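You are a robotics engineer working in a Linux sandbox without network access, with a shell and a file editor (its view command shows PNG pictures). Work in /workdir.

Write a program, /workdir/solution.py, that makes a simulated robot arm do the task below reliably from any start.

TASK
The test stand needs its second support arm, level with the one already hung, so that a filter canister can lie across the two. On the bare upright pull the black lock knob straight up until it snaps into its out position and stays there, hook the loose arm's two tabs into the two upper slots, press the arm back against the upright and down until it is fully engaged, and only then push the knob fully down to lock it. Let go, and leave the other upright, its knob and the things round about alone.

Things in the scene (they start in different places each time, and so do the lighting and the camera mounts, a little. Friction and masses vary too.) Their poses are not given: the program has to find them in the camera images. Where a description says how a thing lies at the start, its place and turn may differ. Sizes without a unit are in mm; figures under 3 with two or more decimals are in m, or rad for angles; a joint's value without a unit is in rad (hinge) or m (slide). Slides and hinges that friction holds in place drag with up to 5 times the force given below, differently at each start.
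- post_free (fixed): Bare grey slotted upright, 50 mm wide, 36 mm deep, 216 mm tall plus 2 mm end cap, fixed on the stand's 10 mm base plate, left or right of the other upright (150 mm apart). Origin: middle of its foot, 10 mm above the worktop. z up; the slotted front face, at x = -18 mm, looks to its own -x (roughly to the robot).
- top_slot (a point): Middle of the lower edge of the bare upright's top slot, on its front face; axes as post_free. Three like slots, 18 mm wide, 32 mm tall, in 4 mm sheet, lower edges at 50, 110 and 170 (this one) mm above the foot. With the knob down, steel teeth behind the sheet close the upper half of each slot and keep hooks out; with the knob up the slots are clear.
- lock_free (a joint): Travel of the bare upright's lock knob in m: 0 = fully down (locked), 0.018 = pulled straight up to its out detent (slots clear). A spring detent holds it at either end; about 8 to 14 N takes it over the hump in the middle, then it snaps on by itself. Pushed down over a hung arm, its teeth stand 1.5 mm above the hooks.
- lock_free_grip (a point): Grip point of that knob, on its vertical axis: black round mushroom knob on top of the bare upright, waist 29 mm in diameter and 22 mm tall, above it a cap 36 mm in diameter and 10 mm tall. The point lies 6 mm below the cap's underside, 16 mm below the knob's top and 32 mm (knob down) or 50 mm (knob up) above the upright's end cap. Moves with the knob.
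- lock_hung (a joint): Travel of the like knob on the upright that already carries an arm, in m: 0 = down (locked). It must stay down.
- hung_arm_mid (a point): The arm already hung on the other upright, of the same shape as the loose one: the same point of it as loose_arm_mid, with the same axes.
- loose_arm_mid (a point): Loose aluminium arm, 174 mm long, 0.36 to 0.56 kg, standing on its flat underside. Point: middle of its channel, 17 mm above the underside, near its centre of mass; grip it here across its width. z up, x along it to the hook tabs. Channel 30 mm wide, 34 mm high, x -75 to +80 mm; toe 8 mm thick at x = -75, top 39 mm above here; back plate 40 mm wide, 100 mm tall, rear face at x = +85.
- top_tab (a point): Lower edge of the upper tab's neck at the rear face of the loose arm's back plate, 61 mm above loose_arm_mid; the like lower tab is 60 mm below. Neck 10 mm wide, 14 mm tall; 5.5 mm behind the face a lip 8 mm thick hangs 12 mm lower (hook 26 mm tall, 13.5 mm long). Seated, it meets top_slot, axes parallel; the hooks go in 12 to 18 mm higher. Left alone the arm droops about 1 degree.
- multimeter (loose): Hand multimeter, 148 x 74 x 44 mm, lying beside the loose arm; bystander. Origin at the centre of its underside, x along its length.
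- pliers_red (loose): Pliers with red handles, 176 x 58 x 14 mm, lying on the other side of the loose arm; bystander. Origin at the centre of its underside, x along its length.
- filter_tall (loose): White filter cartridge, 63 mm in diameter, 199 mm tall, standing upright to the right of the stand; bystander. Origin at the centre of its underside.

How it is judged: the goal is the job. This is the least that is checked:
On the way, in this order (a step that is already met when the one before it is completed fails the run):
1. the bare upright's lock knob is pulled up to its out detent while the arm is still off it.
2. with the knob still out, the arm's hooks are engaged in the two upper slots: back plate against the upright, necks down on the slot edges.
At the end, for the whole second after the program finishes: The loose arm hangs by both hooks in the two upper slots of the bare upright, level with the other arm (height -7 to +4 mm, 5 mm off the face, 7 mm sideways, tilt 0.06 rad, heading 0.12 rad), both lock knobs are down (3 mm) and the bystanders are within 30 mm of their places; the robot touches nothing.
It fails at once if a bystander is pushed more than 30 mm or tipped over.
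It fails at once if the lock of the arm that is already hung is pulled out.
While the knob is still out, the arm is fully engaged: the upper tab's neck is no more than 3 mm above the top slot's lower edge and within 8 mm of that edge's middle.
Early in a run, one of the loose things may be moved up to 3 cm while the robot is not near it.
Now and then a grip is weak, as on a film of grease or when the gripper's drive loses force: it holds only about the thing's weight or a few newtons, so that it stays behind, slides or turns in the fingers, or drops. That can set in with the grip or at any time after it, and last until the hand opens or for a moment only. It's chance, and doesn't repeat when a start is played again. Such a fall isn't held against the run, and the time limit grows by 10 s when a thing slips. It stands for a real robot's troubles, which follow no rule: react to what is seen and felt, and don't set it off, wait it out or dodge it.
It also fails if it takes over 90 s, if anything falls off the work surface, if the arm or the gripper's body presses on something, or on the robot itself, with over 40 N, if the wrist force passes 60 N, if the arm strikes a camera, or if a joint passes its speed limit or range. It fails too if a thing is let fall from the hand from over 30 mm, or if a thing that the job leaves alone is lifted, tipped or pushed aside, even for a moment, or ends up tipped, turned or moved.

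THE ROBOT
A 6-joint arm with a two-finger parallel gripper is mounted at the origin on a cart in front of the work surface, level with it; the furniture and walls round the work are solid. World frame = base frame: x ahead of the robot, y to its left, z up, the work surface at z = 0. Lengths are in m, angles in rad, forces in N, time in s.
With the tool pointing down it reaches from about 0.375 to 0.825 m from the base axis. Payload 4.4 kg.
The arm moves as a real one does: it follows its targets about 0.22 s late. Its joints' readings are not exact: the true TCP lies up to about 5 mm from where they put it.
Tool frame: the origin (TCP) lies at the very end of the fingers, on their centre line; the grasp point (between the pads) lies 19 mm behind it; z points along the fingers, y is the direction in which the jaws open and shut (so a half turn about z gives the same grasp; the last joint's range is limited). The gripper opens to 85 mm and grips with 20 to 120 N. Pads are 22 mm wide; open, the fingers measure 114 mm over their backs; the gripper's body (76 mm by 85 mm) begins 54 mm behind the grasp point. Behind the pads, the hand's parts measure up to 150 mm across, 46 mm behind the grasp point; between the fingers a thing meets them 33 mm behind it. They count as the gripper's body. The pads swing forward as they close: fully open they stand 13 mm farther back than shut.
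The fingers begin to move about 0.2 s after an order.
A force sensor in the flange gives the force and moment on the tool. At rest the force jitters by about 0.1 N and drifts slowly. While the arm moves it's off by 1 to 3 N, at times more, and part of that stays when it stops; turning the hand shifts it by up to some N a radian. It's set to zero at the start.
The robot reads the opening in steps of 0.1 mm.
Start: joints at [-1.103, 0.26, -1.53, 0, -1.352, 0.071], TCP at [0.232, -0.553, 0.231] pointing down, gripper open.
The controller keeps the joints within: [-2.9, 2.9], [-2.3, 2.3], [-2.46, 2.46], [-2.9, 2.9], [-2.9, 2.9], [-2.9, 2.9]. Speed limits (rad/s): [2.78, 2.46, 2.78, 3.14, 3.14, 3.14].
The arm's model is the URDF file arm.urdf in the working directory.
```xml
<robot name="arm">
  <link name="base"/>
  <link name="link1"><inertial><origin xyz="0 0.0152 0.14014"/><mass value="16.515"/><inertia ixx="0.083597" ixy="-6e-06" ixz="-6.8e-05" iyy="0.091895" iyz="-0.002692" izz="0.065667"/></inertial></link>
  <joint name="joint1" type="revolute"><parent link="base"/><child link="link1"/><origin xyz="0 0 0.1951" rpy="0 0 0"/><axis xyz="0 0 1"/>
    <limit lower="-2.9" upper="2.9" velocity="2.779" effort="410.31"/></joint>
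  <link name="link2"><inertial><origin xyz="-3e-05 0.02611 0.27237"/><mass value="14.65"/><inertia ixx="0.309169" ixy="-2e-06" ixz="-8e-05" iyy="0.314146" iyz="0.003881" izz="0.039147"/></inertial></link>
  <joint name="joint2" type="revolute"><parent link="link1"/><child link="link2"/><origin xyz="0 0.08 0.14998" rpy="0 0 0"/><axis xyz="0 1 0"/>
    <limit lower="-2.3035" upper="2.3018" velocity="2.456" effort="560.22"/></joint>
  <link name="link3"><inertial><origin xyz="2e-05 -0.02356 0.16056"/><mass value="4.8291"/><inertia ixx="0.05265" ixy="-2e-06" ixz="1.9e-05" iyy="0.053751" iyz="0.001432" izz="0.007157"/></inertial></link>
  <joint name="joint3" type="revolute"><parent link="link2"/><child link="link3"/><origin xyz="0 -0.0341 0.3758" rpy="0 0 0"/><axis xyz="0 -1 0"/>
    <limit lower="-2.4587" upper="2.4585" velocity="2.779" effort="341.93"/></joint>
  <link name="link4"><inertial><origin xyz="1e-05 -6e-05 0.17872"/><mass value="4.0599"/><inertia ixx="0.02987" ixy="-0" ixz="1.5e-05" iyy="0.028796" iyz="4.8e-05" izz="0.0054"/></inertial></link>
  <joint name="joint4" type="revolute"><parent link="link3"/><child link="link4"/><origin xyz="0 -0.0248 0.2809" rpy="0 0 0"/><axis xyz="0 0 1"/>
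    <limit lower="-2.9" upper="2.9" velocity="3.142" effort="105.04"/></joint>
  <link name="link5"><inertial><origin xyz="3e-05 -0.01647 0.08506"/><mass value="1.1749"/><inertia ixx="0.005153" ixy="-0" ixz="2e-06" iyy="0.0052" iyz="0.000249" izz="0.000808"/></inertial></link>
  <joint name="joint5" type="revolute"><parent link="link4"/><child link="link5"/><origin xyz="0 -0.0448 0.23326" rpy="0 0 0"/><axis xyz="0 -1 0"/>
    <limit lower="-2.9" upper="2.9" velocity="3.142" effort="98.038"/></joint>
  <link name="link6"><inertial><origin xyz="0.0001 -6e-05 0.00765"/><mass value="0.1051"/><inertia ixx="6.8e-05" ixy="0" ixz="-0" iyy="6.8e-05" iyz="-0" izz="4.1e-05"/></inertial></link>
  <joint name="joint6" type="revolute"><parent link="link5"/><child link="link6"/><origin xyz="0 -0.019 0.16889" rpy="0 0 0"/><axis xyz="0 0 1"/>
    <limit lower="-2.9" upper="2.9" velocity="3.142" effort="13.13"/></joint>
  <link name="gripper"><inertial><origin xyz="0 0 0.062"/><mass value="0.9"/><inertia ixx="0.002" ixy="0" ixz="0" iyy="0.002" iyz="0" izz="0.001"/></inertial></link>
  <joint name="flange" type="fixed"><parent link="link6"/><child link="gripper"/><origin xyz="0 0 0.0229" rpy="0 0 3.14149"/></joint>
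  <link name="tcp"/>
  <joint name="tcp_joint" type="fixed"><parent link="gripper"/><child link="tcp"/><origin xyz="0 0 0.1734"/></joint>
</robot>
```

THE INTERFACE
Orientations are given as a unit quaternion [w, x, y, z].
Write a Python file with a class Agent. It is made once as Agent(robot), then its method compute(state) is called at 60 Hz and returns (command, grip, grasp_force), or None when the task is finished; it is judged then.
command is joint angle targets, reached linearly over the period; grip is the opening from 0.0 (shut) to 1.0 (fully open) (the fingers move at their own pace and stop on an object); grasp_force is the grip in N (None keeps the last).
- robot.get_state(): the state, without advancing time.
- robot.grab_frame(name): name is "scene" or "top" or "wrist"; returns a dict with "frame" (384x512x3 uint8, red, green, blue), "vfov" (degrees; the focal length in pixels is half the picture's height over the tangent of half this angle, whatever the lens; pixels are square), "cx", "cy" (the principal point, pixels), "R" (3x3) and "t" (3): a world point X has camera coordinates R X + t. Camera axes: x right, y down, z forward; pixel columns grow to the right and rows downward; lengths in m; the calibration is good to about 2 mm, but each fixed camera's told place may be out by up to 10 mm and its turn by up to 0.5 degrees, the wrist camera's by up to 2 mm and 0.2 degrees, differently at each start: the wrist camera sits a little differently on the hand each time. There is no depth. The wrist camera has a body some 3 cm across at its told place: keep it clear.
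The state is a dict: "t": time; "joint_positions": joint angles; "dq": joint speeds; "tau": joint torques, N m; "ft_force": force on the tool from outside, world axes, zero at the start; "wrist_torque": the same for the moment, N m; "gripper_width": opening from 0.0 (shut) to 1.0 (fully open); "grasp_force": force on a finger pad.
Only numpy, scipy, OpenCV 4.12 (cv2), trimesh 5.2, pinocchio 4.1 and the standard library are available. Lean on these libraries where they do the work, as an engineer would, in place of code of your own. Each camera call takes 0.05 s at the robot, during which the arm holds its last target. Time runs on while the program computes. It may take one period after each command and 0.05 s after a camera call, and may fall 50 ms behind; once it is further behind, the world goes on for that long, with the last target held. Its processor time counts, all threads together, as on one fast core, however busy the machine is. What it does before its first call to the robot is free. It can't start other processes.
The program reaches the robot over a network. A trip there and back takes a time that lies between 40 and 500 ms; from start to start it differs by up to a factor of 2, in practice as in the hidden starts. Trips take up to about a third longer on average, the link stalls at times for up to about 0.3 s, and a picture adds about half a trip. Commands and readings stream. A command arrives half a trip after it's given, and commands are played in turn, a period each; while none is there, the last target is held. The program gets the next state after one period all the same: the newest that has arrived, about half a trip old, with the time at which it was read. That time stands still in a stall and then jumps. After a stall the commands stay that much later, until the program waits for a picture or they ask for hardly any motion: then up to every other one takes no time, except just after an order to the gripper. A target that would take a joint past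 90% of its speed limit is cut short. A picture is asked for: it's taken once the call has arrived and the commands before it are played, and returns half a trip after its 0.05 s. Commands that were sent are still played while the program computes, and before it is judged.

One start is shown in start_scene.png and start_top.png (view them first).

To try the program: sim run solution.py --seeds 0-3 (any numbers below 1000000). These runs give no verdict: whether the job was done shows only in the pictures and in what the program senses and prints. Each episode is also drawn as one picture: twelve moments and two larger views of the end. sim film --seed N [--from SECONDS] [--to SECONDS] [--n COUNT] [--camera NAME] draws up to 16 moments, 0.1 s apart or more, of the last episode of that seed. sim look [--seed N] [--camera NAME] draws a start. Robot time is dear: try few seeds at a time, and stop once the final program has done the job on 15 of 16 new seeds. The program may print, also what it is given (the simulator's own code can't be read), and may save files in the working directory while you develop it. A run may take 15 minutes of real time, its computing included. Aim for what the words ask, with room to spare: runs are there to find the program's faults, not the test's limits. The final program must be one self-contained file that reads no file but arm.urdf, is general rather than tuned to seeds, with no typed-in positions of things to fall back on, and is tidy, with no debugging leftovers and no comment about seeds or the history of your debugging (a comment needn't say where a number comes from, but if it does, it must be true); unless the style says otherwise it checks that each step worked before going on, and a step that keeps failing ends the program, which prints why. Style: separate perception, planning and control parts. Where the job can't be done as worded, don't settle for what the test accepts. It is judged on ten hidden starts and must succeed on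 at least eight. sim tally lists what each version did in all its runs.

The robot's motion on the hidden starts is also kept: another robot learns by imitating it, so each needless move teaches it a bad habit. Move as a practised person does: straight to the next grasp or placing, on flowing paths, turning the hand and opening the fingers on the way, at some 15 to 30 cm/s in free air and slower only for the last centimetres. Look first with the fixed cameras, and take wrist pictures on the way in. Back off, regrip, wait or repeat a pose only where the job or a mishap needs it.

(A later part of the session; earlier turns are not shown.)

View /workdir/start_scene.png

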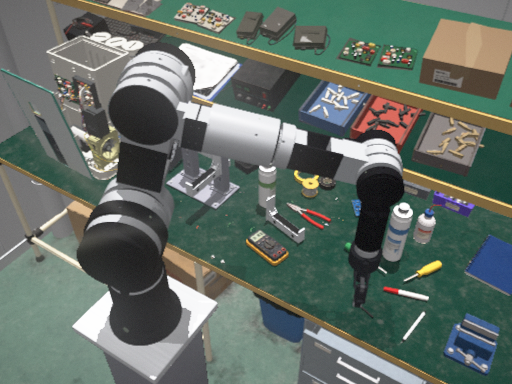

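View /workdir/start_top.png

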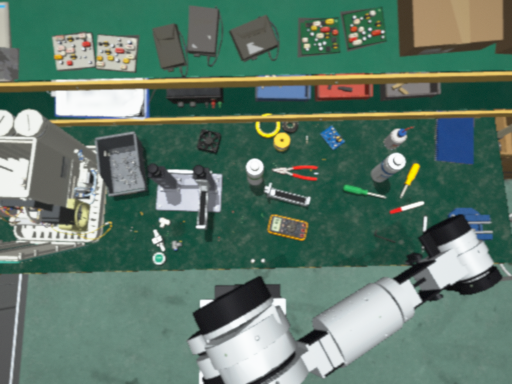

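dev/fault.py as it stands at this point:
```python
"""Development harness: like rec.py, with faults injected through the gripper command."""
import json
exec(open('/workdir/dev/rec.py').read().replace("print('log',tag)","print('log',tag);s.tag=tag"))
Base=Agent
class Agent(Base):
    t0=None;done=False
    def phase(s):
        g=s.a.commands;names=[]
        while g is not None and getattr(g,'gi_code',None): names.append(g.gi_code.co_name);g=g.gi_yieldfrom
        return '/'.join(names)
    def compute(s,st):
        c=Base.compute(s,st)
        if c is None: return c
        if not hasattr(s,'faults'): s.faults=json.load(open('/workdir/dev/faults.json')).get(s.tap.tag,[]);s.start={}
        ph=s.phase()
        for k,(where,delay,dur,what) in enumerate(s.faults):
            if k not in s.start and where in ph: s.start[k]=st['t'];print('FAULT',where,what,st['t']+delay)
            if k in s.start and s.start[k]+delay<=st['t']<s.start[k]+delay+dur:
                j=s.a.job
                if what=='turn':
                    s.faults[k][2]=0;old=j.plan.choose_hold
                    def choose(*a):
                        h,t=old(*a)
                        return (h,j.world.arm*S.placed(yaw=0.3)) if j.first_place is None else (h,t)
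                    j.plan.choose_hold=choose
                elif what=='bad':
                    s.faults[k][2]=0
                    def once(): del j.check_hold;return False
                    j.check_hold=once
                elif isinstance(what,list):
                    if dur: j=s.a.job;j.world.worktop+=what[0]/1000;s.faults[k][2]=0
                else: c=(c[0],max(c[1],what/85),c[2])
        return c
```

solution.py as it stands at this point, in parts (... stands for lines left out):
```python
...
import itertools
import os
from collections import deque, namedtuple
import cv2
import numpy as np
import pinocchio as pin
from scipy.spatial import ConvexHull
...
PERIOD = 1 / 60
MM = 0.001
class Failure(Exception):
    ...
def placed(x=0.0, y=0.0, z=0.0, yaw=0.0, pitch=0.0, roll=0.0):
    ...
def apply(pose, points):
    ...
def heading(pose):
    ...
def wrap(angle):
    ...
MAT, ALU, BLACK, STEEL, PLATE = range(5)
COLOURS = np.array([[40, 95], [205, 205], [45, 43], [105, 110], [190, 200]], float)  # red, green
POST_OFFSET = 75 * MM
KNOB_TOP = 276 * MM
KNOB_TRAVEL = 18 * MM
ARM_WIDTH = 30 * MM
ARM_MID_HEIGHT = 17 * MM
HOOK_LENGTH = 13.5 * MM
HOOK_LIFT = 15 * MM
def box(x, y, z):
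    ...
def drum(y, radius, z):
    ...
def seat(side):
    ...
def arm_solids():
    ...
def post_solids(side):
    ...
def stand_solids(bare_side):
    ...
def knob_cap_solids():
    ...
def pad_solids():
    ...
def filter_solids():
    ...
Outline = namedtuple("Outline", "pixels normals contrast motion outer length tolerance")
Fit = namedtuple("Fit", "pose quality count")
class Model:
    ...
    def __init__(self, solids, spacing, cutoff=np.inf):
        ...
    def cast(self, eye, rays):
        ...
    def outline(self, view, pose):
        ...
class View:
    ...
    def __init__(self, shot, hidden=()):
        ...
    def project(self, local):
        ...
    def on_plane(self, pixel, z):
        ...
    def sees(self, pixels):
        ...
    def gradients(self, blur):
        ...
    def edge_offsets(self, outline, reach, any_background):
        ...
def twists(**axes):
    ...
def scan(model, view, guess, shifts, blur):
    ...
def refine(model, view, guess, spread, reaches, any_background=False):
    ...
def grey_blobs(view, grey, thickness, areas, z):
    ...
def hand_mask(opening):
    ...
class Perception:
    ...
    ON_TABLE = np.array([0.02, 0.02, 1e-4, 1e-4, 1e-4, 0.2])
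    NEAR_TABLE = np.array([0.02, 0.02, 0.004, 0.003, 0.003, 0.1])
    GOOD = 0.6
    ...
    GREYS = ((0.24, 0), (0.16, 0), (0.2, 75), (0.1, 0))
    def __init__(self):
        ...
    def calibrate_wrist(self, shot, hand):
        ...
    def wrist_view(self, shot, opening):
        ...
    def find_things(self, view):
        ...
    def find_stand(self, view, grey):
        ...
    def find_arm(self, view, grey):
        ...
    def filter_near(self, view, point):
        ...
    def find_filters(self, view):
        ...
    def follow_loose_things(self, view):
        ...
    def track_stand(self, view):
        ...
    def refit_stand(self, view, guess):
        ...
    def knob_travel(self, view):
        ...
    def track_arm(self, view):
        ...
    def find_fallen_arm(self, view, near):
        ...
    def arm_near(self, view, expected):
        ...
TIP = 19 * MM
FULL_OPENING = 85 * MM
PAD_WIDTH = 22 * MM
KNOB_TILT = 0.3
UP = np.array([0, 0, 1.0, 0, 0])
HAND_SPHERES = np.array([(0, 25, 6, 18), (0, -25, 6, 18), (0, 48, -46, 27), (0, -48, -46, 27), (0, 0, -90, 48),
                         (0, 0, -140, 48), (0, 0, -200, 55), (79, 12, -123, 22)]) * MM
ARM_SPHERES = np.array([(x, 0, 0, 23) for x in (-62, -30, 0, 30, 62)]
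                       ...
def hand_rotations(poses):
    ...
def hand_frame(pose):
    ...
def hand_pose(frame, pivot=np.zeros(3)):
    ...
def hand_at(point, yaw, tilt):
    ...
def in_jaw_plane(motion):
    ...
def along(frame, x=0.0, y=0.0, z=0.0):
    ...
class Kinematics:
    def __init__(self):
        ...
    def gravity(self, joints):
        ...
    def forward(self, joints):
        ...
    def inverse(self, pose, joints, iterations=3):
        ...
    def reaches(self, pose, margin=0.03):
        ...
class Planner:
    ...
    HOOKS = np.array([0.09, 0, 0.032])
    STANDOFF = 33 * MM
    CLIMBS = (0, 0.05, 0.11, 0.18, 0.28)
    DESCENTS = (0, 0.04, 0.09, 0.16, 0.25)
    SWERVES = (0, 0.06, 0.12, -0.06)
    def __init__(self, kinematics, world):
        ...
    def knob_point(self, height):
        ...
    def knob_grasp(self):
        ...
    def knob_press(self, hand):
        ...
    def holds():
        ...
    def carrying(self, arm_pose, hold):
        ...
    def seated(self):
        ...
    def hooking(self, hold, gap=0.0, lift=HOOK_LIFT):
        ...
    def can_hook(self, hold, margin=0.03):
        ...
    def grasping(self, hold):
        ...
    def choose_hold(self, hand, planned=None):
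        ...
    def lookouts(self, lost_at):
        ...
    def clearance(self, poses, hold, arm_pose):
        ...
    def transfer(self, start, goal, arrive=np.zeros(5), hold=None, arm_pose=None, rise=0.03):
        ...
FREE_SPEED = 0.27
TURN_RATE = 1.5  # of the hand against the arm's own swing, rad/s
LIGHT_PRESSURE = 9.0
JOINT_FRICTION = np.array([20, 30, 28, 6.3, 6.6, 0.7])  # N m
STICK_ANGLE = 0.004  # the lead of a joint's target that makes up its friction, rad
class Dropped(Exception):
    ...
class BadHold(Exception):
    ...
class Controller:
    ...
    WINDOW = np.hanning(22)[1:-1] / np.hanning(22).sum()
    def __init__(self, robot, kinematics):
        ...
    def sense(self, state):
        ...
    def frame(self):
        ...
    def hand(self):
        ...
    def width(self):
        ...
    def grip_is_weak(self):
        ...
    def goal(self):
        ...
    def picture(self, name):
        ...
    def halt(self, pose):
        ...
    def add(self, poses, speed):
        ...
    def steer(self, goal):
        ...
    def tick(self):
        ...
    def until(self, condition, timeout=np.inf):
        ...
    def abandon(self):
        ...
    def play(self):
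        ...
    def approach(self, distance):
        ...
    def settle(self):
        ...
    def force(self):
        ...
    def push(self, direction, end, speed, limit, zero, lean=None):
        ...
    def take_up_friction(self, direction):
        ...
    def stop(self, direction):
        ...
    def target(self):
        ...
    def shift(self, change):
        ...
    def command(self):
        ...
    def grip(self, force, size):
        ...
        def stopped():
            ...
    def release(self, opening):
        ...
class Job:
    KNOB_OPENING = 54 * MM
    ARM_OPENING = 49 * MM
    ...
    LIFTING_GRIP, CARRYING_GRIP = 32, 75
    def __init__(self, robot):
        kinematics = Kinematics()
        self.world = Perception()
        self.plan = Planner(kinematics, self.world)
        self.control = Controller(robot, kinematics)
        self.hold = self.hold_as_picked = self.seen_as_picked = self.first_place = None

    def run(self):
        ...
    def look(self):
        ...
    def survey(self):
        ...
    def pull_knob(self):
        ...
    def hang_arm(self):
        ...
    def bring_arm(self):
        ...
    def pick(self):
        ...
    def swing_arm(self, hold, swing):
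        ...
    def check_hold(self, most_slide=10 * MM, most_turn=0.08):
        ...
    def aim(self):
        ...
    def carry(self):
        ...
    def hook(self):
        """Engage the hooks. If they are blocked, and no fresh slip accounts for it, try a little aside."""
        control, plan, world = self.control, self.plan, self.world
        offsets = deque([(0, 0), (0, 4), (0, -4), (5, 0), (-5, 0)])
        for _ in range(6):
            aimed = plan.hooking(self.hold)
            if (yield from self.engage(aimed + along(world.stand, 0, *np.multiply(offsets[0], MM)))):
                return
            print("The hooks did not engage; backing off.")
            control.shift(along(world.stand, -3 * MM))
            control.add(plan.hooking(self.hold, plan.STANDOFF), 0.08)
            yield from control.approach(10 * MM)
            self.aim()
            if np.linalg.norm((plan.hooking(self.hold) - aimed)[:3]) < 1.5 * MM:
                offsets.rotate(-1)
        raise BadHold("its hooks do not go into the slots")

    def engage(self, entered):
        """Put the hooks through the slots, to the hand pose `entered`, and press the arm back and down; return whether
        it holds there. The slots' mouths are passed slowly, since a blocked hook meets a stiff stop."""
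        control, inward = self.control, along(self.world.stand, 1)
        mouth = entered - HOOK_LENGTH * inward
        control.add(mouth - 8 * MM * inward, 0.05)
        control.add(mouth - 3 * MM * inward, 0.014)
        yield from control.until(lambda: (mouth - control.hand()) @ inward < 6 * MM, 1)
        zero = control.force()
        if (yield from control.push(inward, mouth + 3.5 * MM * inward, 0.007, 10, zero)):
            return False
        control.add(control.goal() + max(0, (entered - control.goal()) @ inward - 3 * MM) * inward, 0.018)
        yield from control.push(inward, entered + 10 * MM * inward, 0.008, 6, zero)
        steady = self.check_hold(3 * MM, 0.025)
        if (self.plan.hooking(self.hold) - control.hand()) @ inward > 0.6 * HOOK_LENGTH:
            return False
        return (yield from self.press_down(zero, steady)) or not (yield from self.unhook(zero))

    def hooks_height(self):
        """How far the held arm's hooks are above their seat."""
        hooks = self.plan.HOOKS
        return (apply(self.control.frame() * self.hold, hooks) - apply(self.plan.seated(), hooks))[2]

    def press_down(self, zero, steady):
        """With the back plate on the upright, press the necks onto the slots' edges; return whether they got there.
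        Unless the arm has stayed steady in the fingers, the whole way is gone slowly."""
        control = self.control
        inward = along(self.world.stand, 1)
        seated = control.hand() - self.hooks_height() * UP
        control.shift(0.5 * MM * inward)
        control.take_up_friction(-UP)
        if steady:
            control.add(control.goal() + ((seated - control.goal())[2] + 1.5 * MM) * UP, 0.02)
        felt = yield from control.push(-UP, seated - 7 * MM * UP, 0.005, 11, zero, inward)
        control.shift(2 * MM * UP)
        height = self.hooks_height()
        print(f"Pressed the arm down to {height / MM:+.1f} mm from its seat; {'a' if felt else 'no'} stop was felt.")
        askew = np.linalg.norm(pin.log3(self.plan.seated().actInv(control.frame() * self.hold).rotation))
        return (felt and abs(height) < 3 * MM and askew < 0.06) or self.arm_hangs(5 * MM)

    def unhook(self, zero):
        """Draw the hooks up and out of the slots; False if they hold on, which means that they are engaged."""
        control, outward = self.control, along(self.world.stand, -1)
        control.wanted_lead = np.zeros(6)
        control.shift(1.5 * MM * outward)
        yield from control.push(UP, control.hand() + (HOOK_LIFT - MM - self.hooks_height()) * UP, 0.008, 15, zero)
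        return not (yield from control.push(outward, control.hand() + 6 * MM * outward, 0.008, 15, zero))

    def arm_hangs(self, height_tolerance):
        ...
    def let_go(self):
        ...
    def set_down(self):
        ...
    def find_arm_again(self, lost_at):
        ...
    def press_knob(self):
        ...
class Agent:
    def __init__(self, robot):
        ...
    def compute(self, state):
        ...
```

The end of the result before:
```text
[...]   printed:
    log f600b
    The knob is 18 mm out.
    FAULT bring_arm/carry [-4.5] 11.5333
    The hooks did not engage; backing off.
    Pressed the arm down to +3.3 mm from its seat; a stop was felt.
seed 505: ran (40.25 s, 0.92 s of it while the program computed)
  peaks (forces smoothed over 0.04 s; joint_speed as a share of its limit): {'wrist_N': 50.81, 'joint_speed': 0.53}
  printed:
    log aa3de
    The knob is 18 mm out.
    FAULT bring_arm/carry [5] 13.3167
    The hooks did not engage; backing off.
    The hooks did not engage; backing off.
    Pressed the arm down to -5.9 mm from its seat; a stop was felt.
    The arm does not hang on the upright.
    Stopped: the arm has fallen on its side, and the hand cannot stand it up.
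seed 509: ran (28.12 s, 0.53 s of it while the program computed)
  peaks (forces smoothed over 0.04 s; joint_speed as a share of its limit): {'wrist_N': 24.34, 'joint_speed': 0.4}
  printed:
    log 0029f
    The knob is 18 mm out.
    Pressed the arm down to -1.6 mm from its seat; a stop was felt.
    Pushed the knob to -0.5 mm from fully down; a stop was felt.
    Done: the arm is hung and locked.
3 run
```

```bash
cd /workdir && python dev/show.py f600b 14.8 22 6 | sed -n '/hook/,$p' | cut -c1-200 | sed 's/hang_arm.bring_arm.//'; echo ======; python dev/show.py aa3de 27.5 36 7 | sed -n '/hook/,$p' | cut -c1-200 | sed 's/hang_arm.bring_arm.//'
```

```text
13.82 hook/engage/until [ 0.514 -0.013  0.142 -0.024  0.273] [ 9.8 42.9  3.7] F [ 3.   3.5 -3.1] M [0.14 0.32 0.02] w 28.5 g 81 cpu 27
14.93 hook/engage/push [0.541 0.035 0.141 0.18  0.273] [2.6 0.6 0.3] F [ 2.4  4.6 -3.9] M [ 0.09  0.34 -0.01] w 28.5 g 81 cpu 0
14.97 hook/engage/push [0.541 0.035 0.141 0.18  0.273] [2.4 0.5 0.3] F [ 2.3  4.8 -3.6] M [ 0.09  0.34 -0.03] w 28.5 g 81 cpu 0
15.06 hook/engage/push [0.542 0.035 0.141 0.18  0.274] [2.2 0.4 0. ] F [ 2.8  4.7 -3.8] M [ 0.09  0.34 -0.02] w 28.5 g 81 cpu 0
15.17 hook/engage/push [0.542 0.035 0.142 0.18  0.275] [ 2.   0.4 -0.5] F [ 2.9  4.7 -3.7] M [ 0.09  0.33 -0.01] w 28.5 g 81 cpu 0
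15.26 hook/engage/push [0.543 0.035 0.142 0.18  0.276] [ 1.8  0.3 -0.7] F [ 2.9  4.7 -3.7] M [ 0.08  0.33 -0.02] w 28.5 g 81 cpu 0
15.36 hook/engage/push [0.544 0.036 0.142 0.18  0.275] [ 2.   0.4 -0.4] F [ 3.1  4.7 -3.6] M [ 0.08  0.34 -0.01] w 28.5 g 81 cpu 0
15.46 hook/engage/push [0.544 0.036 0.141 0.179 0.274] [2.7 0.5 0.2] F [ 3.   4.6 -3.6] M [ 0.09  0.34 -0.02] w 28.5 g 81 cpu 1
15.56 hook/engage/push [0.544 0.036 0.141 0.179 0.274] [3.1 0.5 0.3] F [ 2.7  4.7 -3.8] M [ 0.08  0.35 -0.02] w 28.5 g 81 cpu 0
15.66 hook/engage/push [0.545 0.036 0.141 0.179 0.274] [3.1 0.5 0.1] F [ 2.7  5.  -3.3] M [ 0.09  0.32 -0.02] w 28.5 g 81 cpu 0
15.77 hook/engage/push [0.546 0.036 0.142 0.179 0.275] [ 2.8  0.5 -0.1] F [ 2.5  4.8 -3. ] M [ 0.08  0.34 -0.02] w 28.5 g 81 cpu 0
15.87 hook/engage/push [0.546 0.036 0.142 0.179 0.275] [ 2.9  0.5 -0.1] F [ 2.8  4.9 -3.4] M [ 0.09  0.34 -0.02] w 28.5 g 81 cpu 0
15.96 hook/engage/push [0.547 0.036 0.141 0.179 0.274] [3.  0.5 0. ] F [ 2.7  4.9 -3.9] M [ 0.08  0.35 -0.02] w 28.5 g 81 cpu 1
16.07 hook/engage/push [0.548 0.036 0.141 0.179 0.274] [3.  0.5 0.2] F [-1.5  4.1 -3.6] M [-0.    1.01 -0.01] w 28.5 g 81 cpu 0
16.10 hook/approach/until [0.548 0.036 0.141 0.179 0.274] [-2.9 -0.6  0.2] F [-7.9  3.  -2. ] M [-0.16  1.92 -0.  ] w 28.5 g 81 cpu 0
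16.16 hook/approach/until [0.548 0.036 0.141 0.179 0.273] [-3.3 -0.6  0.5] F [-12.    2.3  -0.1] M [-0.26  2.38 -0.  ] w 28.5 g 82 cpu 0
16.26 hook/approach/until [0.548 0.036 0.14  0.179 0.272] [-6.2 -1.2  1.1] F [-19.1   1.1   1.6] M [-0.45  3.51 -0.01] w 28.5 g 82 cpu 0
16.37 hook/approach/until [0.548 0.036 0.14  0.179 0.271] [-12.9  -2.4   1.7] F [-27.8  -0.5   3.2] M [-0.66  4.73  0.01] w 28.5 g 83 cpu 0
16.47 hook/approach/until [0.548 0.036 0.14  0.179 0.271] [-18.5  -3.4   1.7] F [-26.5  -0.4   1.7] M [-0.67  4.63 -0.02] w 28.5 g 83 cpu 0
16.56 hook/approach/until [0.548 0.036 0.14  0.179 0.272] [-20.1  -3.7   1.3] F [-13.5   1.8  -7.3] M [-0.43  3.16 -0.05] w 28.5 g 81 cpu 1
16.67 hook/approach/until [0.545 0.036 0.141 0.179 0.274] [-17.8  -3.4   0.2] F [ 4.2  4.5 -3.9] M [ 0.1   0.27 -0.03] w 28.5 g 81 cpu 1
16.77 hook/approach/until [0.539 0.035 0.141 0.179 0.274] [-11.5  -2.5   0. ] F [ 3.4  4.9 -3.5] M [ 0.08  0.3  -0.03] w 28.5 g 81 cpu 0
  PIC 10 wrist 16.9583
     fit [0.526 0.033 0.129] [-0.001 -0.014  0.184] 0.81 160
16.80 hook/engage/until [0.537 0.035 0.141 0.179 0.275] [-9.  -2.2 -0. ] F [ 2.9  5.1 -3.9] M [ 0.09  0.36 -0.03] w 28.5 g 81 cpu 25
17.02 hook/engage/until [0.53  0.034 0.144 0.18  0.281] [-2.1 -1.2 -3.1] F [ 2.9  4.6 -3.3] M [ 0.09  0.34 -0.02] w 28.5 g 81 cpu 0
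17.12 hook/engage/until [0.53  0.034 0.144 0.18  0.281] [-0.8 -1.  -2.6] F [ 2.9  4.6 -3.8] M [ 0.07  0.36 -0.04] w 28.5 g 81 cpu 0
17.23 hook/engage/until [0.53  0.034 0.144 0.18  0.281] [ 2.8 -0.6 -1.2] F [ 2.8  4.6 -3.5] M [ 0.1   0.35 -0.  ] w 28.5 g 81 cpu 0
17.32 hook/engage/until [0.529 0.034 0.144 0.18  0.28 ] [7.2 0.1 0.7] F [ 3.1  4.7 -2.7] M [ 0.08  0.33 -0.01] w 28.5 g 81 cpu 0
17.42 hook/engage/until [0.529 0.034 0.142 0.18  0.276] [10.9  0.8  3.8] F [ 3.3  4.8 -3.1] M [0.11 0.32 0.  ] w 28.5 g 81 cpu 0
17.52 hook/engage/until [0.53  0.034 0.14  0.18  0.272] [11.4  0.9  6. ] F [ 2.5  4.5 -3.9] M [ 0.07  0.38 -0.02] w 28.5 g 81 cpu 1
17.62 hook/engage/until [0.534 0.035 0.141 0.18  0.271] [8.3 0.5 4.3] F [ 3.   5.1 -3.9] M [ 0.09  0.35 -0.03] w 28.5 g 81 cpu 1
17.73 hook/engage/until [0.539 0.035 0.144 0.18  0.273] [4.6 0.1 2. ] F [ 3.5  4.3 -3.3] M [ 0.09  0.3  -0.02] w 28.5 g 81 cpu 0
17.81 hook/engage/push [0.541 0.036 0.144 0.18  0.274] [ 2.9 -0.2  1.2] F [ 2.6  4.8 -3.3] M [ 0.1   0.32 -0.03] w 28.5 g 81 cpu 2
17.82 hook/engage/push [0.541 0.036 0.144 0.18  0.274] [ 2.7 -0.2  1.1] F [ 2.6  5.1 -3.3] M [ 0.09  0.32 -0.01] w 28.5 g 81 cpu 1
17.93 hook/engage/push [0.542 0.036 0.145 0.18  0.274] [ 1.9 -0.3  0.8] F [ 2.3  4.7 -3.1] M [ 0.07  0.35 -0.03] w 28.5 g 81 cpu 0
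18.02 hook/engage/push [0.543 0.036 0.145 0.18  0.274] [ 1.5 -0.4  0.3] F [ 2.5  4.1 -2.9] M [0.09 0.34 0.  ] w 28.5 g 81 cpu 1
18.12 hook/engage/push [0.543 0.036 0.146 0.179 0.275] [ 1.5 -0.1 -0.1] F [ 2.9  4.5 -3.2] M [ 0.08  0.33 -0.02] w 28.5 g 81 cpu 0
18.22 hook/engage/push [0.544 0.036 0.146 0.178 0.275] [ 1.8  0.2 -0.2] F [ 2.5  4.9 -3.1] M [ 0.09  0.34 -0.02] w 28.5 g 81 cpu 0
18.32 hook/engage/push [0.544 0.036 0.146 0.178 0.275] [ 2.   0.3 -0.1] F [ 2.5  4.7 -3.4] M [ 0.08  0.36 -0.  ] w 28.5 g 81 cpu 1
18.43 hook/engage/push [0.545 0.036 0.146 0.178 0.275] [ 2.1  0.4 -0. ] F [ 2.2  4.6 -3.4] M [ 0.09  0.36 -0.01] w 28.5 g 81 cpu 0
18.52 hook/engage/push [0.546 0.036 0.145 0.178 0.274] [2.1 0.4 0.1] F [ 2.4  4.9 -3.1] M [ 0.08  0.34 -0.04] w 28.5 g 81 cpu 1
18.62 hook/engage/push [0.546 0.036 0.145 0.178 0.274] [2.1 0.4 0.2] F [ 2.7  4.8 -3.2] M [ 0.08  0.35 -0.01] w 28.5 g 81 cpu 0
18.72 hook/engage/push [0.547 0.036 0.145 0.177 0.274] [2.2 0.4 0.2] F [ 2.6  4.9 -3.7] M [ 0.09  0.33 -0.04] w 28.5 g 81 cpu 0
18.82 hook/engage/push [0.548 0.036 0.145 0.177 0.274] [2.1 0.5 0.1] F [ 2.8  4.7 -3.7] M [ 0.08  0.33 -0.01] w 28.5 g 81 cpu 0
18.93 hook/engage/push [0.548 0.036 0.146 0.178 0.274] [2.  0.9 0. ] F [ 3.1  4.7 -3.5] M [ 0.08  0.34 -0.02] w 28.5 g 81 cpu 0
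19.02 hook/engage/push [0.549 0.036 0.146 0.178 0.274] [ 2.   0.9 -0. ] F [ 2.7  4.7 -3.3] M [ 0.1   0.35 -0.01] w 28.5 g 81 cpu 0
19.12 hook/engage/push [0.55  0.036 0.146 0.178 0.274] [2. 1. 0.] F [ 2.7  4.3 -3.5] M [ 0.09  0.34 -0.01] w 28.5 g 81 cpu 0
19.23 hook/engage/push [0.551 0.036 0.146 0.178 0.274] [2. 1. 0.] F [ 2.6  4.6 -3.6] M [ 0.08  0.34 -0.02] w 28.5 g 81 cpu 0
19.32 hook/engage/push [0.551 0.036 0.146 0.178 0.274] [2.2 1.1 0.1] F [ 2.8  4.6 -3.9] M [ 0.09  0.33 -0.02] w 28.5 g 81 cpu 1
19.43 hook/engage/push [0.552 0.036 0.146 0.177 0.274] [2.9 1.2 0. ] F [ 2.9  4.3 -3.6] M [ 0.08  0.34 -0.02] w 28.5 g 81 cpu 0
19.52 hook/engage/push [0.553 0.036 0.146 0.177 0.274] [3.7 1.4 0. ] F [ 2.6  4.3 -3.8] M [ 0.08  0.34 -0.03] w 28.5 g 81 cpu 0
19.62 hook/engage/push [0.554 0.037 0.146 0.177 0.275] [ 3.8  1.5 -0.1] F [ 3.   4.6 -4.1] M [ 0.08  0.35 -0.01] w 28.5 g 81 cpu 0
19.72 hook/engage/push [0.555 0.037 0.146 0.177 0.275] [ 3.3  1.4 -0.1] F [ 2.6  4.4 -4.3] M [ 0.06  0.36 -0.03] w 28.5 g 81 cpu 0
19.82 hook/engage/push [0.557 0.037 0.146 0.177 0.275] [ 2.6  1.4 -0.1] F [ 2.7  4.6 -3.7] M [ 0.09  0.33 -0.01] w 28.5 g 81 cpu 0
19.93 hook/engage/push [0.558 0.038 0.145 0.178 0.274] [2.3 0.8 0.3] F [ 2.8  4.8 -3.6] M [ 0.09  0.33 -0.02] w 28.5 g 81 cpu 0
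20.02 hook/engage/push [0.559 0.038 0.145 0.179 0.274] [2.3 0.7 0.3] F [ 3.   4.8 -3.6] M [ 0.06  0.34 -0.01] w 28.5 g 81 cpu 0
20.12 hook/engage/push [0.559 0.038 0.146 0.179 0.274] [2.4 0.6 0.1] F [ 3.   4.5 -3.2] M [ 0.08  0.32 -0.03] w 28.5 g 81 cpu 1
20.22 hook/engage/push [0.56  0.038 0.146 0.179 0.273] [ 2.6  0.6 -0. ] F [ 2.7  4.4 -3.4] M [ 0.07  0.34 -0.03] w 28.5 g 81 cpu 0
20.32 hook/engage/push [0.561 0.038 0.146 0.179 0.274] [ 2.4  0.6 -0.2] F [ 2.2  4.4 -3.3] M [ 0.06  0.44 -0.03] w 28.5 g 81 cpu 0
  PIC 11 wrist 20.4917
     fit [0.555 0.038 0.132] [-0.    -0.007  0.184] 0.8 160
20.36 hook/engage/press_down/push [0.561 0.039 0.146 0.179 0.274] [ 0.2  0.2 -0.6] F [-6.3  3.6 -1.8] M [-0.01  1.6  -0.05] w 28.5 g 82 cpu 26
20.55 hook/engage/press_down/push [0.561 0.039 0.145 0.179 0.27 ] [-0.9  0.  -1.3] F [-12.2   2.4  -0.6] M [-0.24  2.32 -0.21] w 28.5 g 82 cpu 0
20.66 hook/engage/press_down/push [0.561 0.039 0.144 0.179 0.269] [-2.5 -0.2 -3.3] F [-11.2   2.1  -1.2] M [-0.29  2.07 -0.27] w 28.5 g 82 cpu 0
20.76 hook/engage/press_down/push [0.561 0.039 0.144 0.179 0.269] [-2.6 -0.2 -5. ] F [-11.2   2.   -1.8] M [-0.29  2.11 -0.28] w 28.5 g 82 cpu 0
20.86 hook/engage/press_down/push [0.561 0.039 0.144 0.179 0.269] [-2.7 -0.2 -6.9] F [-11.    2.2  -1.5] M [-0.29  2.12 -0.25] w 28.5 g 82 cpu 0
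20.96 hook/engage/press_down/push [0.561 0.039 0.144 0.179 0.269] [-2.7 -0.2 -8.8] F [-4.1  3.6 -2.5] M [-0.05  0.97 -0.14] w 28.5 g 81 cpu 0
21.06 hook/engage/press_down/push [0.561 0.039 0.143 0.179 0.271] [ -2.7  -0.2 -10. ] F [-5.2  3.2 -1.9] M [-0.12  1.23 -0.17] w 28.5 g 82 cpu 0
21.06 hook/engage/press_down [0.561 0.039 0.143 0.179 0.271] [ -2.7  -0.2 -10.6] F [-5.2  3.2 -1.9] M [-0.12  1.23 -0.17] w 28.5 g 82 cpu 0
21.06 hook/engage/press_down [0.561 0.039 0.143 0.179 0.271] [ -2.7  -0.2 -10.6] F [-5.2  3.2 -1.9] M [-0.12  1.23 -0.17] w 28.5 g 82 cpu 0
21.26 hook/engage/press_down/push [0.561 0.038 0.141 0.179 0.272] [-2.7 -0.2 -8.2] F [-2.   3.6 -2.6] M [-0.05  0.89 -0.12] w 28.5 g 82 cpu 0
21.36 hook/engage/press_down/push [0.561 0.038 0.139 0.179 0.272] [-2.7 -0.2 -8.8] F [-1.9  3.3 -2.7] M [-0.05  0.87 -0.12] w 28.5 g 82 cpu 0
21.46 hook/engage/press_down/push [0.561 0.038 0.138 0.179 0.273] [-2.7 -0.2 -9.5] F [ 0.   4.2 -3. ] M [ 0.02  0.61 -0.06] w 28.5 g 81 cpu 0
21.56 hook/engage/press_down/push [0.561 0.038 0.136 0.178 0.274] [-2.4 -0.1 -9.7] F [ 2.7  4.7 -4. ] M [ 0.1   0.33 -0.01] w 28.5 g 81 cpu 0
21.66 hook/engage/press_down/push [0.56  0.038 0.134 0.178 0.274] [-1.2  0.1 -8.5] F [ 2.9  4.8 -3.6] M [ 0.08  0.34 -0.01] w 28.5 g 81 cpu 0
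21.76 hook/engage/press_down/push [0.559 0.038 0.131 0.178 0.274] [-0.9  0.1 -6.7] F [8.  6.3 1.3] M [ 0.37 -1.07 -0.01] w 28.5 g 81 cpu 0
======
16.81 hook/engage/until [0.469 0.225 0.181 2.887 0.005] [ 22.9  21.3 -38.5] F [ 1.1 -4.7 -5.2] M [ 0.09 -0.03  0.04] w 28.8 g 81 cpu 23
18.03 hook/engage/push [0.506 0.244 0.146 2.939 0.002] [ 2.7 -1.2  1.5] F [ 1.  -4.5 -4.8] M [-0.01 -0.01  0.02] w 28.8 g 81 cpu 1
  PIC 9 wrist 19.725
     fit [0.513 0.241 0.139] [-0.002 -0.008 -0.197] 0.81 117
19.61 hook/approach/until [ 0.516  0.241  0.148  2.94  -0.001] [-2.9  0.9  0. ] F [-5.1 -2.5 -4.6] M [0.26 0.74 0.08] w 28.8 g 81 cpu 23
  PIC 10 wrist 20.4667
     fit [0.494 0.244 0.14 ] [-0.004 -0.002 -0.198] 0.81 117
20.35 hook/engage/until [0.5   0.242 0.147 2.938 0.004] [-7.5  3.7  0.8] F [ 0.3 -3.9 -5.2] M [0.01 0.04 0.02] w 28.8 g 81 cpu 23
21.32 hook/engage/push [ 0.506  0.244  0.151  2.94  -0.001] [ 2.7 -1.3  1.3] F [ 0.8 -4.3 -4.1] M [ 0.01 -0.02  0.01] w 28.8 g 81 cpu 0
  PIC 11 wrist 23.0583
     fit [0.513 0.242 0.143] [-0.001 -0.002 -0.198] 0.82 118
22.94 hook/approach/until [0.516 0.241 0.152 2.939 0.001] [-2.9  0.7  0.2] F [-4.8 -2.2 -5.3] M [0.25 0.77 0.08] w 28.8 g 81 cpu 22
  PIC 12 wrist 23.7833
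     fit [0.494 0.244 0.14 ] [-0.002  0.    -0.199] 0.81 118
23.67 hook/engage/until [0.501 0.243 0.148 2.936 0.003] [-8.1  3.2 -0.1] F [ 0.9 -4.1 -4. ] M [0.01 0.03 0.02] w 28.8 g 81 cpu 26
24.69 hook/engage/push [0.506 0.244 0.143 2.939 0.001] [ 2.8 -0.7  1.3] F [ 0.7 -4.2 -4.3] M [-0.02 -0.02 -0.01] w 28.8 g 81 cpu 0
27.56 hook/engage/push [ 0.529  0.239  0.144  2.939 -0.002] [ 2.1 -0.4  0. ] F [ 1.1 -4.7 -4.2] M [-0.01 -0.01  0.01] w 28.8 g 81 cpu 0
  PIC 13 wrist 27.8083
     fit [0.526 0.239 0.135] [-0.001 -0.007 -0.198] 0.8 118
27.68 hook/engage/press_down/push [ 0.53   0.238  0.144  2.939 -0.001] [ 0.3 -0.1 -0.4] F [-5.9 -1.7 -3.5] M [0.37 0.92 0.04] w 28.8 g 81 cpu 19
27.93 hook/engage/press_down/push [0.53  0.238 0.143 2.94  0.002] [-1.8 -0.6 -3.3] F [-18.2   0.3  -0.4] M [ 0.69  2.88 -0.06] w 28.8 g 81 cpu 0
28.04 hook/engage/press_down/push [0.53  0.238 0.143 2.94  0.002] [-1.9 -0.6 -4.8] F [-16.3  -0.1  -1.8] M [ 0.62  2.56 -0.07] w 28.8 g 81 cpu 0
28.15 hook/engage/press_down/push [0.53  0.238 0.143 2.94  0.002] [-2.1 -0.6 -7.1] F [-16.4  -0.2  -1.7] M [ 0.64  2.56 -0.05] w 28.8 g 81 cpu 0
28.27 hook/engage/press_down/push [0.53  0.238 0.143 2.94  0.002] [-2.2 -0.5 -9.4] F [-11.4  -0.5  -2.5] M [ 0.52  1.63 -0.04] w 28.8 g 81 cpu 0
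28.39 hook/engage/press_down/push [0.53  0.238 0.142 2.94  0.001] [ -2.3  -0.5 -10.2] F [-11.9  -1.9  -1.6] M [ 0.4   1.83 -0.06] w 28.8 g 81 cpu 0
28.50 hook/engage/press_down/push [0.53  0.238 0.14  2.94  0.   ] [-2.4 -0.5 -9.5] F [-9.5 -1.9 -2.4] M [ 0.29  1.42 -0.07] w 28.8 g 81 cpu 1
28.62 hook/engage/press_down/push [0.53  0.238 0.138 2.94  0.   ] [-2.4 -0.4 -7.7] F [-7.4 -2.5 -3. ] M [ 0.23  1.04 -0.06] w 28.8 g 81 cpu 0
28.73 hook/engage/press_down/push [0.53  0.238 0.136 2.94  0.   ] [-2.4 -0.4 -6.7] F [-5.5 -3.  -3.4] M [ 0.16  0.79 -0.05] w 28.8 g 81 cpu 0
28.86 hook/engage/press_down/push [0.53  0.238 0.135 2.94  0.   ] [-2.3 -0.5 -6.2] F [-5.4 -3.1 -2.8] M [ 0.15  0.82 -0.04] w 28.8 g 81 cpu 0
28.98 hook/engage/press_down/push [0.53  0.238 0.134 2.94  0.   ] [-2.3 -0.5 -6.3] F [-6.1 -2.7 -2.6] M [ 0.2   0.97 -0.05] w 28.8 g 81 cpu 0
29.09 hook/engage/press_down/push [0.53  0.238 0.134 2.94  0.   ] [-2.3 -0.5 -6.3] F [-6.6 -2.7 -2.8] M [ 0.22  1.05 -0.04] w 28.8 g 81 cpu 0
29.19 hook/engage/press_down/push [0.53  0.238 0.133 2.94  0.   ] [-2.3 -0.5 -6.3] F [-7.1 -2.9 -2.9] M [ 0.22  1.06 -0.07] w 28.8 g 81 cpu 1
29.23 hook/engage/press_down [0.53  0.238 0.133 2.94  0.   ] [-2.2 -0.5 -6.4] F [-7.1 -2.8 -2.9] M [ 0.22  1.09 -0.05] w 28.8 g 81 cpu 0
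29.23 hook/engage/press_down [0.53  0.238 0.133 2.94  0.   ] [-2.2 -0.5 -6.4] F [-7.1 -2.8 -2.9] M [ 0.22  1.09 -0.05] w 28.8 g 81 cpu 0
29.42 hook/engage/press_down/push [0.53  0.238 0.132 2.94  0.   ] [-2.3 -0.5 -5.6] F [-6.7 -2.8 -2.6] M [ 0.2   1.04 -0.06] w 28.8 g 81 cpu 0
29.44 hook/engage/press_down/push [0.53  0.238 0.132 2.94  0.   ] [-2.3 -0.5 -5.6] F [-6.8 -3.2 -2.7] M [ 0.19  1.01 -0.06] w 28.8 g 81 cpu 1
29.55 hook/engage/press_down/push [0.53  0.238 0.132 2.94  0.   ] [-2.2 -0.5 -5.9] F [-6.7 -3.1 -2.8] M [ 0.2   1.05 -0.07] w 28.8 g 81 cpu 0
29.67 hook/engage/press_down/push [0.53  0.238 0.132 2.94  0.   ] [-2.2 -0.5 -6.3] F [-7.3 -2.8 -2.5] M [ 0.21  1.11 -0.06] w 28.8 g 81 cpu 0
29.78 hook/engage/press_down/push [0.53  0.238 0.131 2.94  0.   ] [-2.2 -0.5 -6.6] F [-7.6 -2.8 -2.7] M [ 0.24  1.2  -0.06] w 28.8 g 81 cpu 0
29.90 hook/engage/press_down/push [0.53  0.238 0.131 2.94  0.   ] [-2.2 -0.5 -6.7] F [-7.5 -2.9 -2.2] M [ 0.23  1.18 -0.06] w 28.8 g 81 cpu 0
30.02 hook/engage/press_down/push [0.53  0.238 0.13  2.94  0.   ] [-2.2 -0.5 -6.7] F [-7.8 -2.3 -2.3] M [ 0.23  1.17 -0.07] w 28.8 g 81 cpu 0
30.14 hook/engage/press_down/push [0.53  0.238 0.13  2.94  0.   ] [-2.2 -0.6 -6.6] F [-8.  -2.6 -2.4] M [ 0.24  1.17 -0.08] w 28.8 g 81 cpu 1
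30.25 hook/engage/press_down/push [0.53  0.238 0.129 2.94  0.   ] [-2.3 -0.6 -6.7] F [-7.9 -2.2 -2.5] M [ 0.24  1.17 -0.07] w 28.8 g 81 cpu 0
30.37 hook/engage/press_down/push [0.53  0.238 0.129 2.94  0.   ] [-2.2 -0.6 -6.7] F [-7.7 -2.3 -2.7] M [ 0.23  1.17 -0.07] w 28.8 g 81 cpu 0
30.48 hook/engage/press_down/push [0.53  0.238 0.128 2.94  0.   ] [-2.3 -0.6 -6.7] F [-7.2 -2.7 -2.6] M [ 0.23  1.18 -0.06] w 28.8 g 81 cpu 0
30.61 hook/engage/press_down/push [0.53  0.238 0.127 2.94  0.   ] [-2.3 -0.6 -6.7] F [-8.8 -2.7  3.4] M [ 0.19  1.35 -0.06] w 28.8 g 82 cpu 1
  PIC 14 wrist 30.9
     fit [0.523 0.239 0.119] [-0.    -0.023 -0.199] 0.74 121
     fit [0.526 0.239 0.118] [ 0.001 -0.008 -0.198] 0.82 118
30.68 hook/engage/unhook/push [0.53  0.238 0.127 2.94  0.   ] [-3.5 -0.1 -1.2] F [-10.9  -1.8   6.4] M [ 0.26  1.59 -0.05] w 28.8 g 82 cpu 36
30.95 hook/engage/unhook/push [0.53  0.238 0.127 2.94  0.001] [-2.8  0.2  0.7] F [-21.3  -0.5  15.8] M [ 0.48  2.9  -0.05] w 28.8 g 83 cpu 0
31.07 hook/engage/unhook/push [0.53  0.238 0.127 2.94  0.001] [-1.4  0.9  2.9] F [-21.8  -0.1  16.8] M [ 0.51  2.97 -0.04] w 28.8 g 83 cpu 1
31.18 hook/engage/unhook/push [0.529 0.238 0.127 2.94  0.001] [-1.4  1.   3.7] F [-22.    0.2  16.7] M [ 0.52  2.96 -0.03] w 28.8 g 83 cpu 0
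31.30 hook/engage/unhook/push [0.529 0.238 0.127 2.94  0.001] [-1.3  1.   4.6] F [-10.4   0.9  13.1] M [0.71 0.95 0.12] w 28.8 g 83 cpu 0
31.42 hook/engage/unhook/push [0.529 0.238 0.127 2.94  0.001] [-1.3  1.2  5.4] F [-0.2 -2.3  7.5] M [ 0.13 -0.78  0.14] w 28.8 g 82 cpu 0
31.53 hook/engage/unhook/push [0.529 0.237 0.128 2.94  0.002] [-0.9  1.3  5.7] F [ 1.6 -3.4  1.3] M [-0.01 -0.53  0.08] w 28.8 g 82 cpu 0
31.64 hook/engage/unhook/push [0.529 0.237 0.129 2.939 0.002] [-0.5  1.6  5.5] F [ 1.  -3.8 -4.1] M [-0.02  0.02  0.02] w 28.8 g 81 cpu 0
31.77 hook/engage/unhook/push [0.529 0.237 0.131 2.938 0.   ] [-0.7  1.4  3.9] F [ 0.9 -4.1 -4.2] M [-0.01 -0.    0.03] w 28.8 g 81 cpu 0
31.88 hook/engage/unhook/push [ 0.529  0.238  0.134  2.937 -0.002] [-1.   1.3  2.3] F [ 1.  -4.4 -4.4] M [-0.    0.    0.01] w 28.8 g 81 cpu 0
31.98 hook/engage/unhook/push [ 0.529  0.238  0.135  2.937 -0.002] [-1.   1.3  2. ] F [ 0.9 -4.5 -4.8] M [0.01 0.01 0.01] w 28.8 g 81 cpu 0
32.12 hook/engage/unhook/push [ 0.529  0.238  0.136  2.938 -0.002] [-0.4  1.1  2.2] F [ 1.  -4.4 -4.9] M [-0.02 -0.01  0.  ] w 28.8 g 81 cpu 0
32.23 hook/engage/unhook/push [ 0.528  0.238  0.136  2.939 -0.001] [0.1 0.7 2.9] F [ 5.9 -5.7 -4.9] M [-0.32 -0.89 -0.03] w 28.8 g 81 cpu 0
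32.35 hook/engage/unhook/push [ 0.528  0.238  0.137  2.939 -0.001] [0.2 0.6 3.2] F [10.8 -6.  -6.2] M [-0.32 -1.75  0.05] w 28.8 g 81 cpu 0
32.46 hook/engage/unhook/push [ 0.528  0.238  0.137  2.939 -0.002] [0.2 0.6 3.5] F [12.9 -6.1 -6.9] M [-0.38 -2.11  0.06] w 28.8 g 81 cpu 0
32.58 hook/engage/unhook/push [ 0.528  0.238  0.138  2.939 -0.002] [0.4 0.7 3.7] F [15.4 -6.9 -7.4] M [-0.47 -2.53  0.06] w 28.8 g 80 cpu 0
32.70 hook/engage/unhook/push [ 0.528  0.238  0.139  2.939 -0.001] [0.4 0.7 3.3] F [10.1 -6.2 -6.1] M [-0.27 -1.48  0.04] w 28.8 g 80 cpu 0
32.81 hook/engage/unhook/push [0.527 0.238 0.14  2.939 0.001] [1.2 1.  3.5] F [ 0.9 -4.2 -4.5] M [-0.01  0.01  0.03] w 28.8 g 81 cpu 0
32.93 hook/engage/unhook/push [0.527 0.238 0.141 2.939 0.   ] [1.1 1.  3.4] F [ 1.4 -4.5 -5.3] M [ 0.01 -0.    0.03] w 28.8 g 81 cpu 0
33.03 hook/engage/unhook/push [ 0.528  0.238  0.142  2.939 -0.   ] [0.5 0.7 3.1] F [ 1.3 -4.2 -4.3] M [0.02 0.01 0.03] w 28.8 g 81 cpu 0
33.16 hook/engage/unhook/push [ 0.528  0.239  0.144  2.939 -0.001] [0.1 0.1 2.4] F [ 0.7 -4.3 -4.6] M [0.01 0.   0.02] w 28.8 g 81 cpu 0
33.28 hook/engage/unhook/push [ 0.528  0.239  0.145  2.94  -0.002] [ 0.2 -0.2  2.2] F [ 0.6 -4.2 -4.5] M [-0.01 -0.01  0.03] w 28.8 g 81 cpu 1
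33.39 hook/engage/unhook/push [ 0.528  0.239  0.146  2.94  -0.001] [ 0.2 -0.1  2.3] F [ 0.5 -4.2 -5.5] M [0.03 0.08 0.  ] w 28.8 g 81 cpu 0
33.52 hook/engage/unhook/push [ 0.528  0.239  0.146  2.94  -0.001] [ 0.4 -0.   2.6] F [  1.   -3.3 -12.1] M [0.24 0.53 0.09] w 28.8 g 80 cpu 0
33.62 hook/engage/unhook/push [ 0.527  0.239  0.147  2.94  -0.   ] [0.7 0.1 3.1] F [  0.5  -3.2 -16.5] M [0.38 0.89 0.12] w 28.8 g 79 cpu 1
33.74 hook/engage/unhook/push [0.527 0.239 0.148 2.94  0.   ] [0.9 0.2 3.3] F [ -0.2  -2.9 -19.5] M [0.54 1.28 0.14] w 28.8 g 79 cpu 1
33.87 hook/engage/unhook/push [0.527 0.239 0.149 2.94  0.001] [0.8 0.3 2.9] F [ -5.3  -1.1 -28.1] M [0.8  2.44 0.14] w 28.8 g 78 cpu 0
33.97 hook/engage/unhook/push [0.527 0.238 0.149 2.94  0.002] [0.4 0.7 2.5] F [ -8.7   2.2 -29.5] M [1.17 2.89 0.29] w 28.8 g 77 cpu 0
34.09 hook/engage/unhook/push [0.526 0.238 0.15  2.94  0.002] [-0.1  1.   2. ] F [-11.8   2.2 -30.6] M [1.23 3.29 0.2 ] w 28.8 g 77 cpu 0
34.22 hook/engage/unhook/push [0.526 0.238 0.15  2.94  0.003] [-0.6  1.1  1.3] F [-16.3   1.8 -36.2] M [1.19 4.26 0.12] w 28.8 g 76 cpu 0
34.33 hook/engage/unhook/push [0.525 0.239 0.151 2.939 0.002] [-1.2  0.8  0.5] F [-21.6  -0.1 -35.2] M [ 1.01  4.81 -0.01] w 28.6 g 77 cpu 0
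34.44 hook/engage/unhook/push [0.525 0.239 0.152 2.938 0.002] [-1.7  0.3 -0.3] F [-21.7  -4.5 -37.3] M [ 0.64  5.18 -0.06] w 28.6 g 77 cpu 0
34.48 hang_arm/let_go/release/until [0.525 0.24  0.152 2.938 0.002] [-0.  -0.2 -0.6] F [-28.5  -4.5 -39.4] M [ 0.57  6.03 -0.34] w 28.6 g 77 cpu 0
34.57 hang_arm/let_go/release/until [0.525 0.24  0.153 2.938 0.002] [ 0.3 -0.6 -1.2] F [-28.9  -4.1 -39. ] M [ 0.61  6.1  -0.24] w 28.6 g 77 cpu 0
34.67 hang_arm/let_go/release/until [0.524 0.24  0.153 2.938 0.002] [ 0.5 -0.8 -1.6] F [-28.5  -6.4 -38.3] M [ 0.35  6.02 -0.4 ] w 28.6 g 78 cpu 0
34.80 hang_arm/let_go/release/until [0.525 0.24  0.154 2.938 0.   ] [-0.1 -0.9 -2.2] F [ 0.6 -5.3 -1.9] M [-0.09  0.    0.02] w 36.9 g 0 cpu 0
34.84 hang_arm/let_go/until [ 0.525  0.241  0.154  2.938 -0.   ] [-0.2 -1.  -2.5] F [ 0.8 -5.1 -1.6] M [-0.04  0.01  0.03] w 43.2 g 0 cpu 29
34.91 hang_arm/let_go/until [ 0.525  0.241  0.155  2.938 -0.001] [-0.4 -1.1 -2.5] F [ 1.1 -4.4 -0.9] M [ 0.01 -0.01  0.03] w 52.7 g 0 cpu 0
35.03 hang_arm/let_go/until [ 0.526  0.241  0.155  2.938 -0.003] [-1.2 -1.6  4.4] F [ 1.1 -5.  -1. ] M [-0.    0.    0.01] w 54.0 g 0 cpu 0
35.09 hang_arm/let_go/until [ 0.526  0.241  0.155  2.938 -0.004] [-1.4 -1.7 20.5] F [ 0.7 -5.1 -0.6] M [-0.02  0.    0.  ] w 54.0 g 0 cpu 0
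35.27 hang_arm/let_go/until [ 0.527  0.241  0.156  2.938 -0.005] [-1.3 -1.9 40.7] F [ 1.3 -4.3 -1.2] M [ 0.02 -0.03  0.01] w 54.0 g 0 cpu 0
35.38 hang_arm/let_go/until [0.524 0.24  0.159 2.939 0.   ] [ 4.  -0.8 66.3] F [ 1.2 -4.  -0.9] M [-0.    0.    0.01] w 54.0 g 0 cpu 0
35.49 hang_arm/let_go/until [0.521 0.238 0.169 2.939 0.006] [12.9 -0.7 87.3] F [ 0.5 -3.9 -1.5] M [0.   0.02 0.02] w 54.0 g 0 cpu 1
  PIC 15 wrist 35.725
     fit [0.522 0.241 0.118] [ 0.001 -0.012 -0.239] 0.24 246
     fit [0.516 0.243 0.144] [-0.002 -0.189 -0.189] 0.25 228
35.52 hang_arm/let_go/until [0.521 0.238 0.173 2.94  0.006] [14.1 -1.  87.9] F [ 1.3 -3.7 -1. ] M [-0.01  0.    0.01] w 54.0 g 0 cpu 50
  PIC 16 wrist 35.8833
     fit [0.523 0.241 0.123] [ 0.002 -0.02  -0.242] 0.28 273
     fit [0.509 0.244 0.145] [ 0.002 -0.134 -0.212] 0.23 269
35.75 hang_arm/find_arm_again/approach/until [ 0.527  0.241  0.224  2.943 -0.001] [11.4 -3.7 45.2] F [ 0.6 -4.7 -1.4] M [-0.01  0.02  0.02] w 54.0 g 0 cpu 67
35.94 hang_arm/find_arm_again/approach/until [ 0.535  0.24   0.257  2.942 -0.007] [10.  -4.9 28.1] F [ 0.4 -3.7 -1.2] M [0.01 0.   0.  ] w 54.0 g 0 cpu 0
  PIC 17 wrist 38.4833
     fit [0.523 0.145 0.011] [ 1.613 -0.303 -1.775] 0.52 250
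     fit [0.524 0.127 0.012] [-1.558  0.038  1.102] 0.21 318
     fit [0.523 0.161 0.023] [ 1.576 -0.049 -1.6  ] 0.25 243
     fit [0.529 0.128 0.015] [ 1.578  0.019 -2.065] 0.15 252
     fit [0.538 0.167 0.018] [ 1.58  -0.002 -1.424] 0.18 270
     fit [0.52  0.122 0.017] [-1.573  0.061  0.95 ] 0.13 304
     fit [0.522 0.161 0.024] [ 1.584 -0.079 -1.633] 0.27 240
     fit [0.52  0.034 0.001] [-1.492 -0.017  2.935] 0.83 190
     fit [0.505 0.279 0.003] [ 1.599 -0.036 -0.262] 0.29 312
     fit [0.458 0.28  0.012] [-1.581 -0.008  2.168] 0.23 284
     fit [0.5   0.278 0.021] [ 1.628 -0.072 -0.176] 0.45 305
     fit [0.548 0.27  0.017] [-1.592  0.096  2.063] 0.21 296
```

```bash
cd /workdir && python - <<'E'
s=open('solution.py').read()
def rep(a,b):
    global s
    assert s.count(a)==1,a
    s=s.replace(a,b)
rep('''self.seen_as_picked = self.first_place = None
''','''self.seen_as_picked = self.first_place = self.entry_offset = None
''')
rep('''            if (yield from self.engage(aimed + along(world.stand, 0, *np.multiply(offsets[0], MM)))):
''','''            self.entry_offset = along(world.stand, 0, *np.multiply(offsets[0], MM))
            if (yield from self.engage(aimed + self.entry_offset)):
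''')
rep('''        return (yield from self.press_down(zero, steady)) or not (yield from self.unhook(zero))
''','''        if not (yield from self.press_down(zero, steady)):
            if (yield from self.unhook(zero)):
                return False
            yield from self.press_down(zero, False)
        return True
''')
rep('''        """How far the held arm's hooks are above their seat."""
        hooks = self.plan.HOOKS
        return (apply(self.control.frame() * self.hold, hooks) - apply(self.plan.seated(), hooks))[2]
''','''        """How far the held arm's hooks are above their seat, going by the height at which they went in."""
        seat_point = apply(self.plan.seated(), self.plan.HOOKS) + self.entry_offset[:3]
        return (apply(self.control.frame() * self.hold, self.plan.HOOKS) - seat_point)[2]
''')
rep('''[2] + 1.5 * MM) * UP, 0.02)''','''[2] + 3.5 * MM) * UP, 0.02)''')
rep('''felt and abs(height) < 3 * MM and askew''','''felt and abs(height) < 4 * MM and askew''')
rep('''        yield from control.push(UP, control.hand() + (HOOK_LIFT - MM - self.hooks_height()) * UP, 0.008, 15, zero)
''','''        rise = HOOK_LIFT - self.hooks_height() - 2.5 * MM  # the hand runs on for the rest
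        yield from control.push(UP, control.hand() + rise * UP, 0.008, 15, zero)
''')
open('solution.py','w').write(s)
import json
json.dump({"f600b":[["bring_arm/carry",0,1,[-4.5]]],"aa3de":[["bring_arm/carry",0,1,[5]]],"98537":[["engage/push",1.3,0.06,31.5]]},open('/workdir/dev/faults.json','w'))
E
awk 'length>120' solution.py; sim run dev/fault.py --seeds 511,505,376 | grep -v drawn
```

```text
seed 511: ran (28.27 s, 0.36 s of it while the program computed)
  peaks (forces smoothed over 0.04 s; joint_speed as a share of its limit): {'wrist_N': 29.38, 'joint_speed': 0.66}
  printed:
    log f600b
    The knob is 17 mm out.
    FAULT bring_arm/carry [-4.5] 11.5167
    The hooks did not engage; backing off.
    Pressed the arm down to -0.4 mm from its seat; a stop was felt.
    Pushed the knob to +0.4 mm from fully down; a stop was felt.
    Done: the arm is hung and locked.
seed 505: ran (35.89 s, 0.26 s of it while the program computed)
  peaks (forces smoothed over 0.04 s; joint_speed as a share of its limit): {'wrist_N': 29.59, 'joint_speed': 0.42}
  printed:
    log aa3de
    The knob is 18 mm out.
    FAULT bring_arm/carry [5] 12.9917
    The hooks did not engage; backing off.
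    The hooks did not engage; backing off.
    Pressed the arm down to -1.7 mm from its seat; a stop was felt.
    Pushed the knob to -0.2 mm from fully down; a stop was felt.
    Done: the arm is hung and locked.
seed 376: ran (50.48 s, 0.41 s of it while the program computed)
  peaks (forces smoothed over 0.04 s; joint_speed as a share of its limit): {'wrist_N': 27.68, 'joint_speed': 0.4}
  printed:
    log 98537
    The knob is 18 mm out.
    The arm has slid 26 mm and turned 0.01 rad in the fingers.
    Setting the arm down to grip it again: the grip does not bear its weight.
    Lost the arm: it has left the fingers.
    FAULT engage/push 31.5 22.508300000000002
    The arm has slid 14 mm and turned 0.10 rad in the fingers.
    Pressed the arm down to +9.2 mm from its seat; a stop was felt.
    The hooks did not engage; backing off.
    The arm has slid 17 mm and turned 0.10 rad in the fingers.
    Setting the arm down to grip it again: it cannot be hooked in as it lies in the fingers.
    Pressed the arm down to -0.9 mm from its seat; a stop was felt.
    Pushed the knob to -0.5 mm from fully down; a stop was felt.
    Done: the arm is hung and locked.
3 run
```

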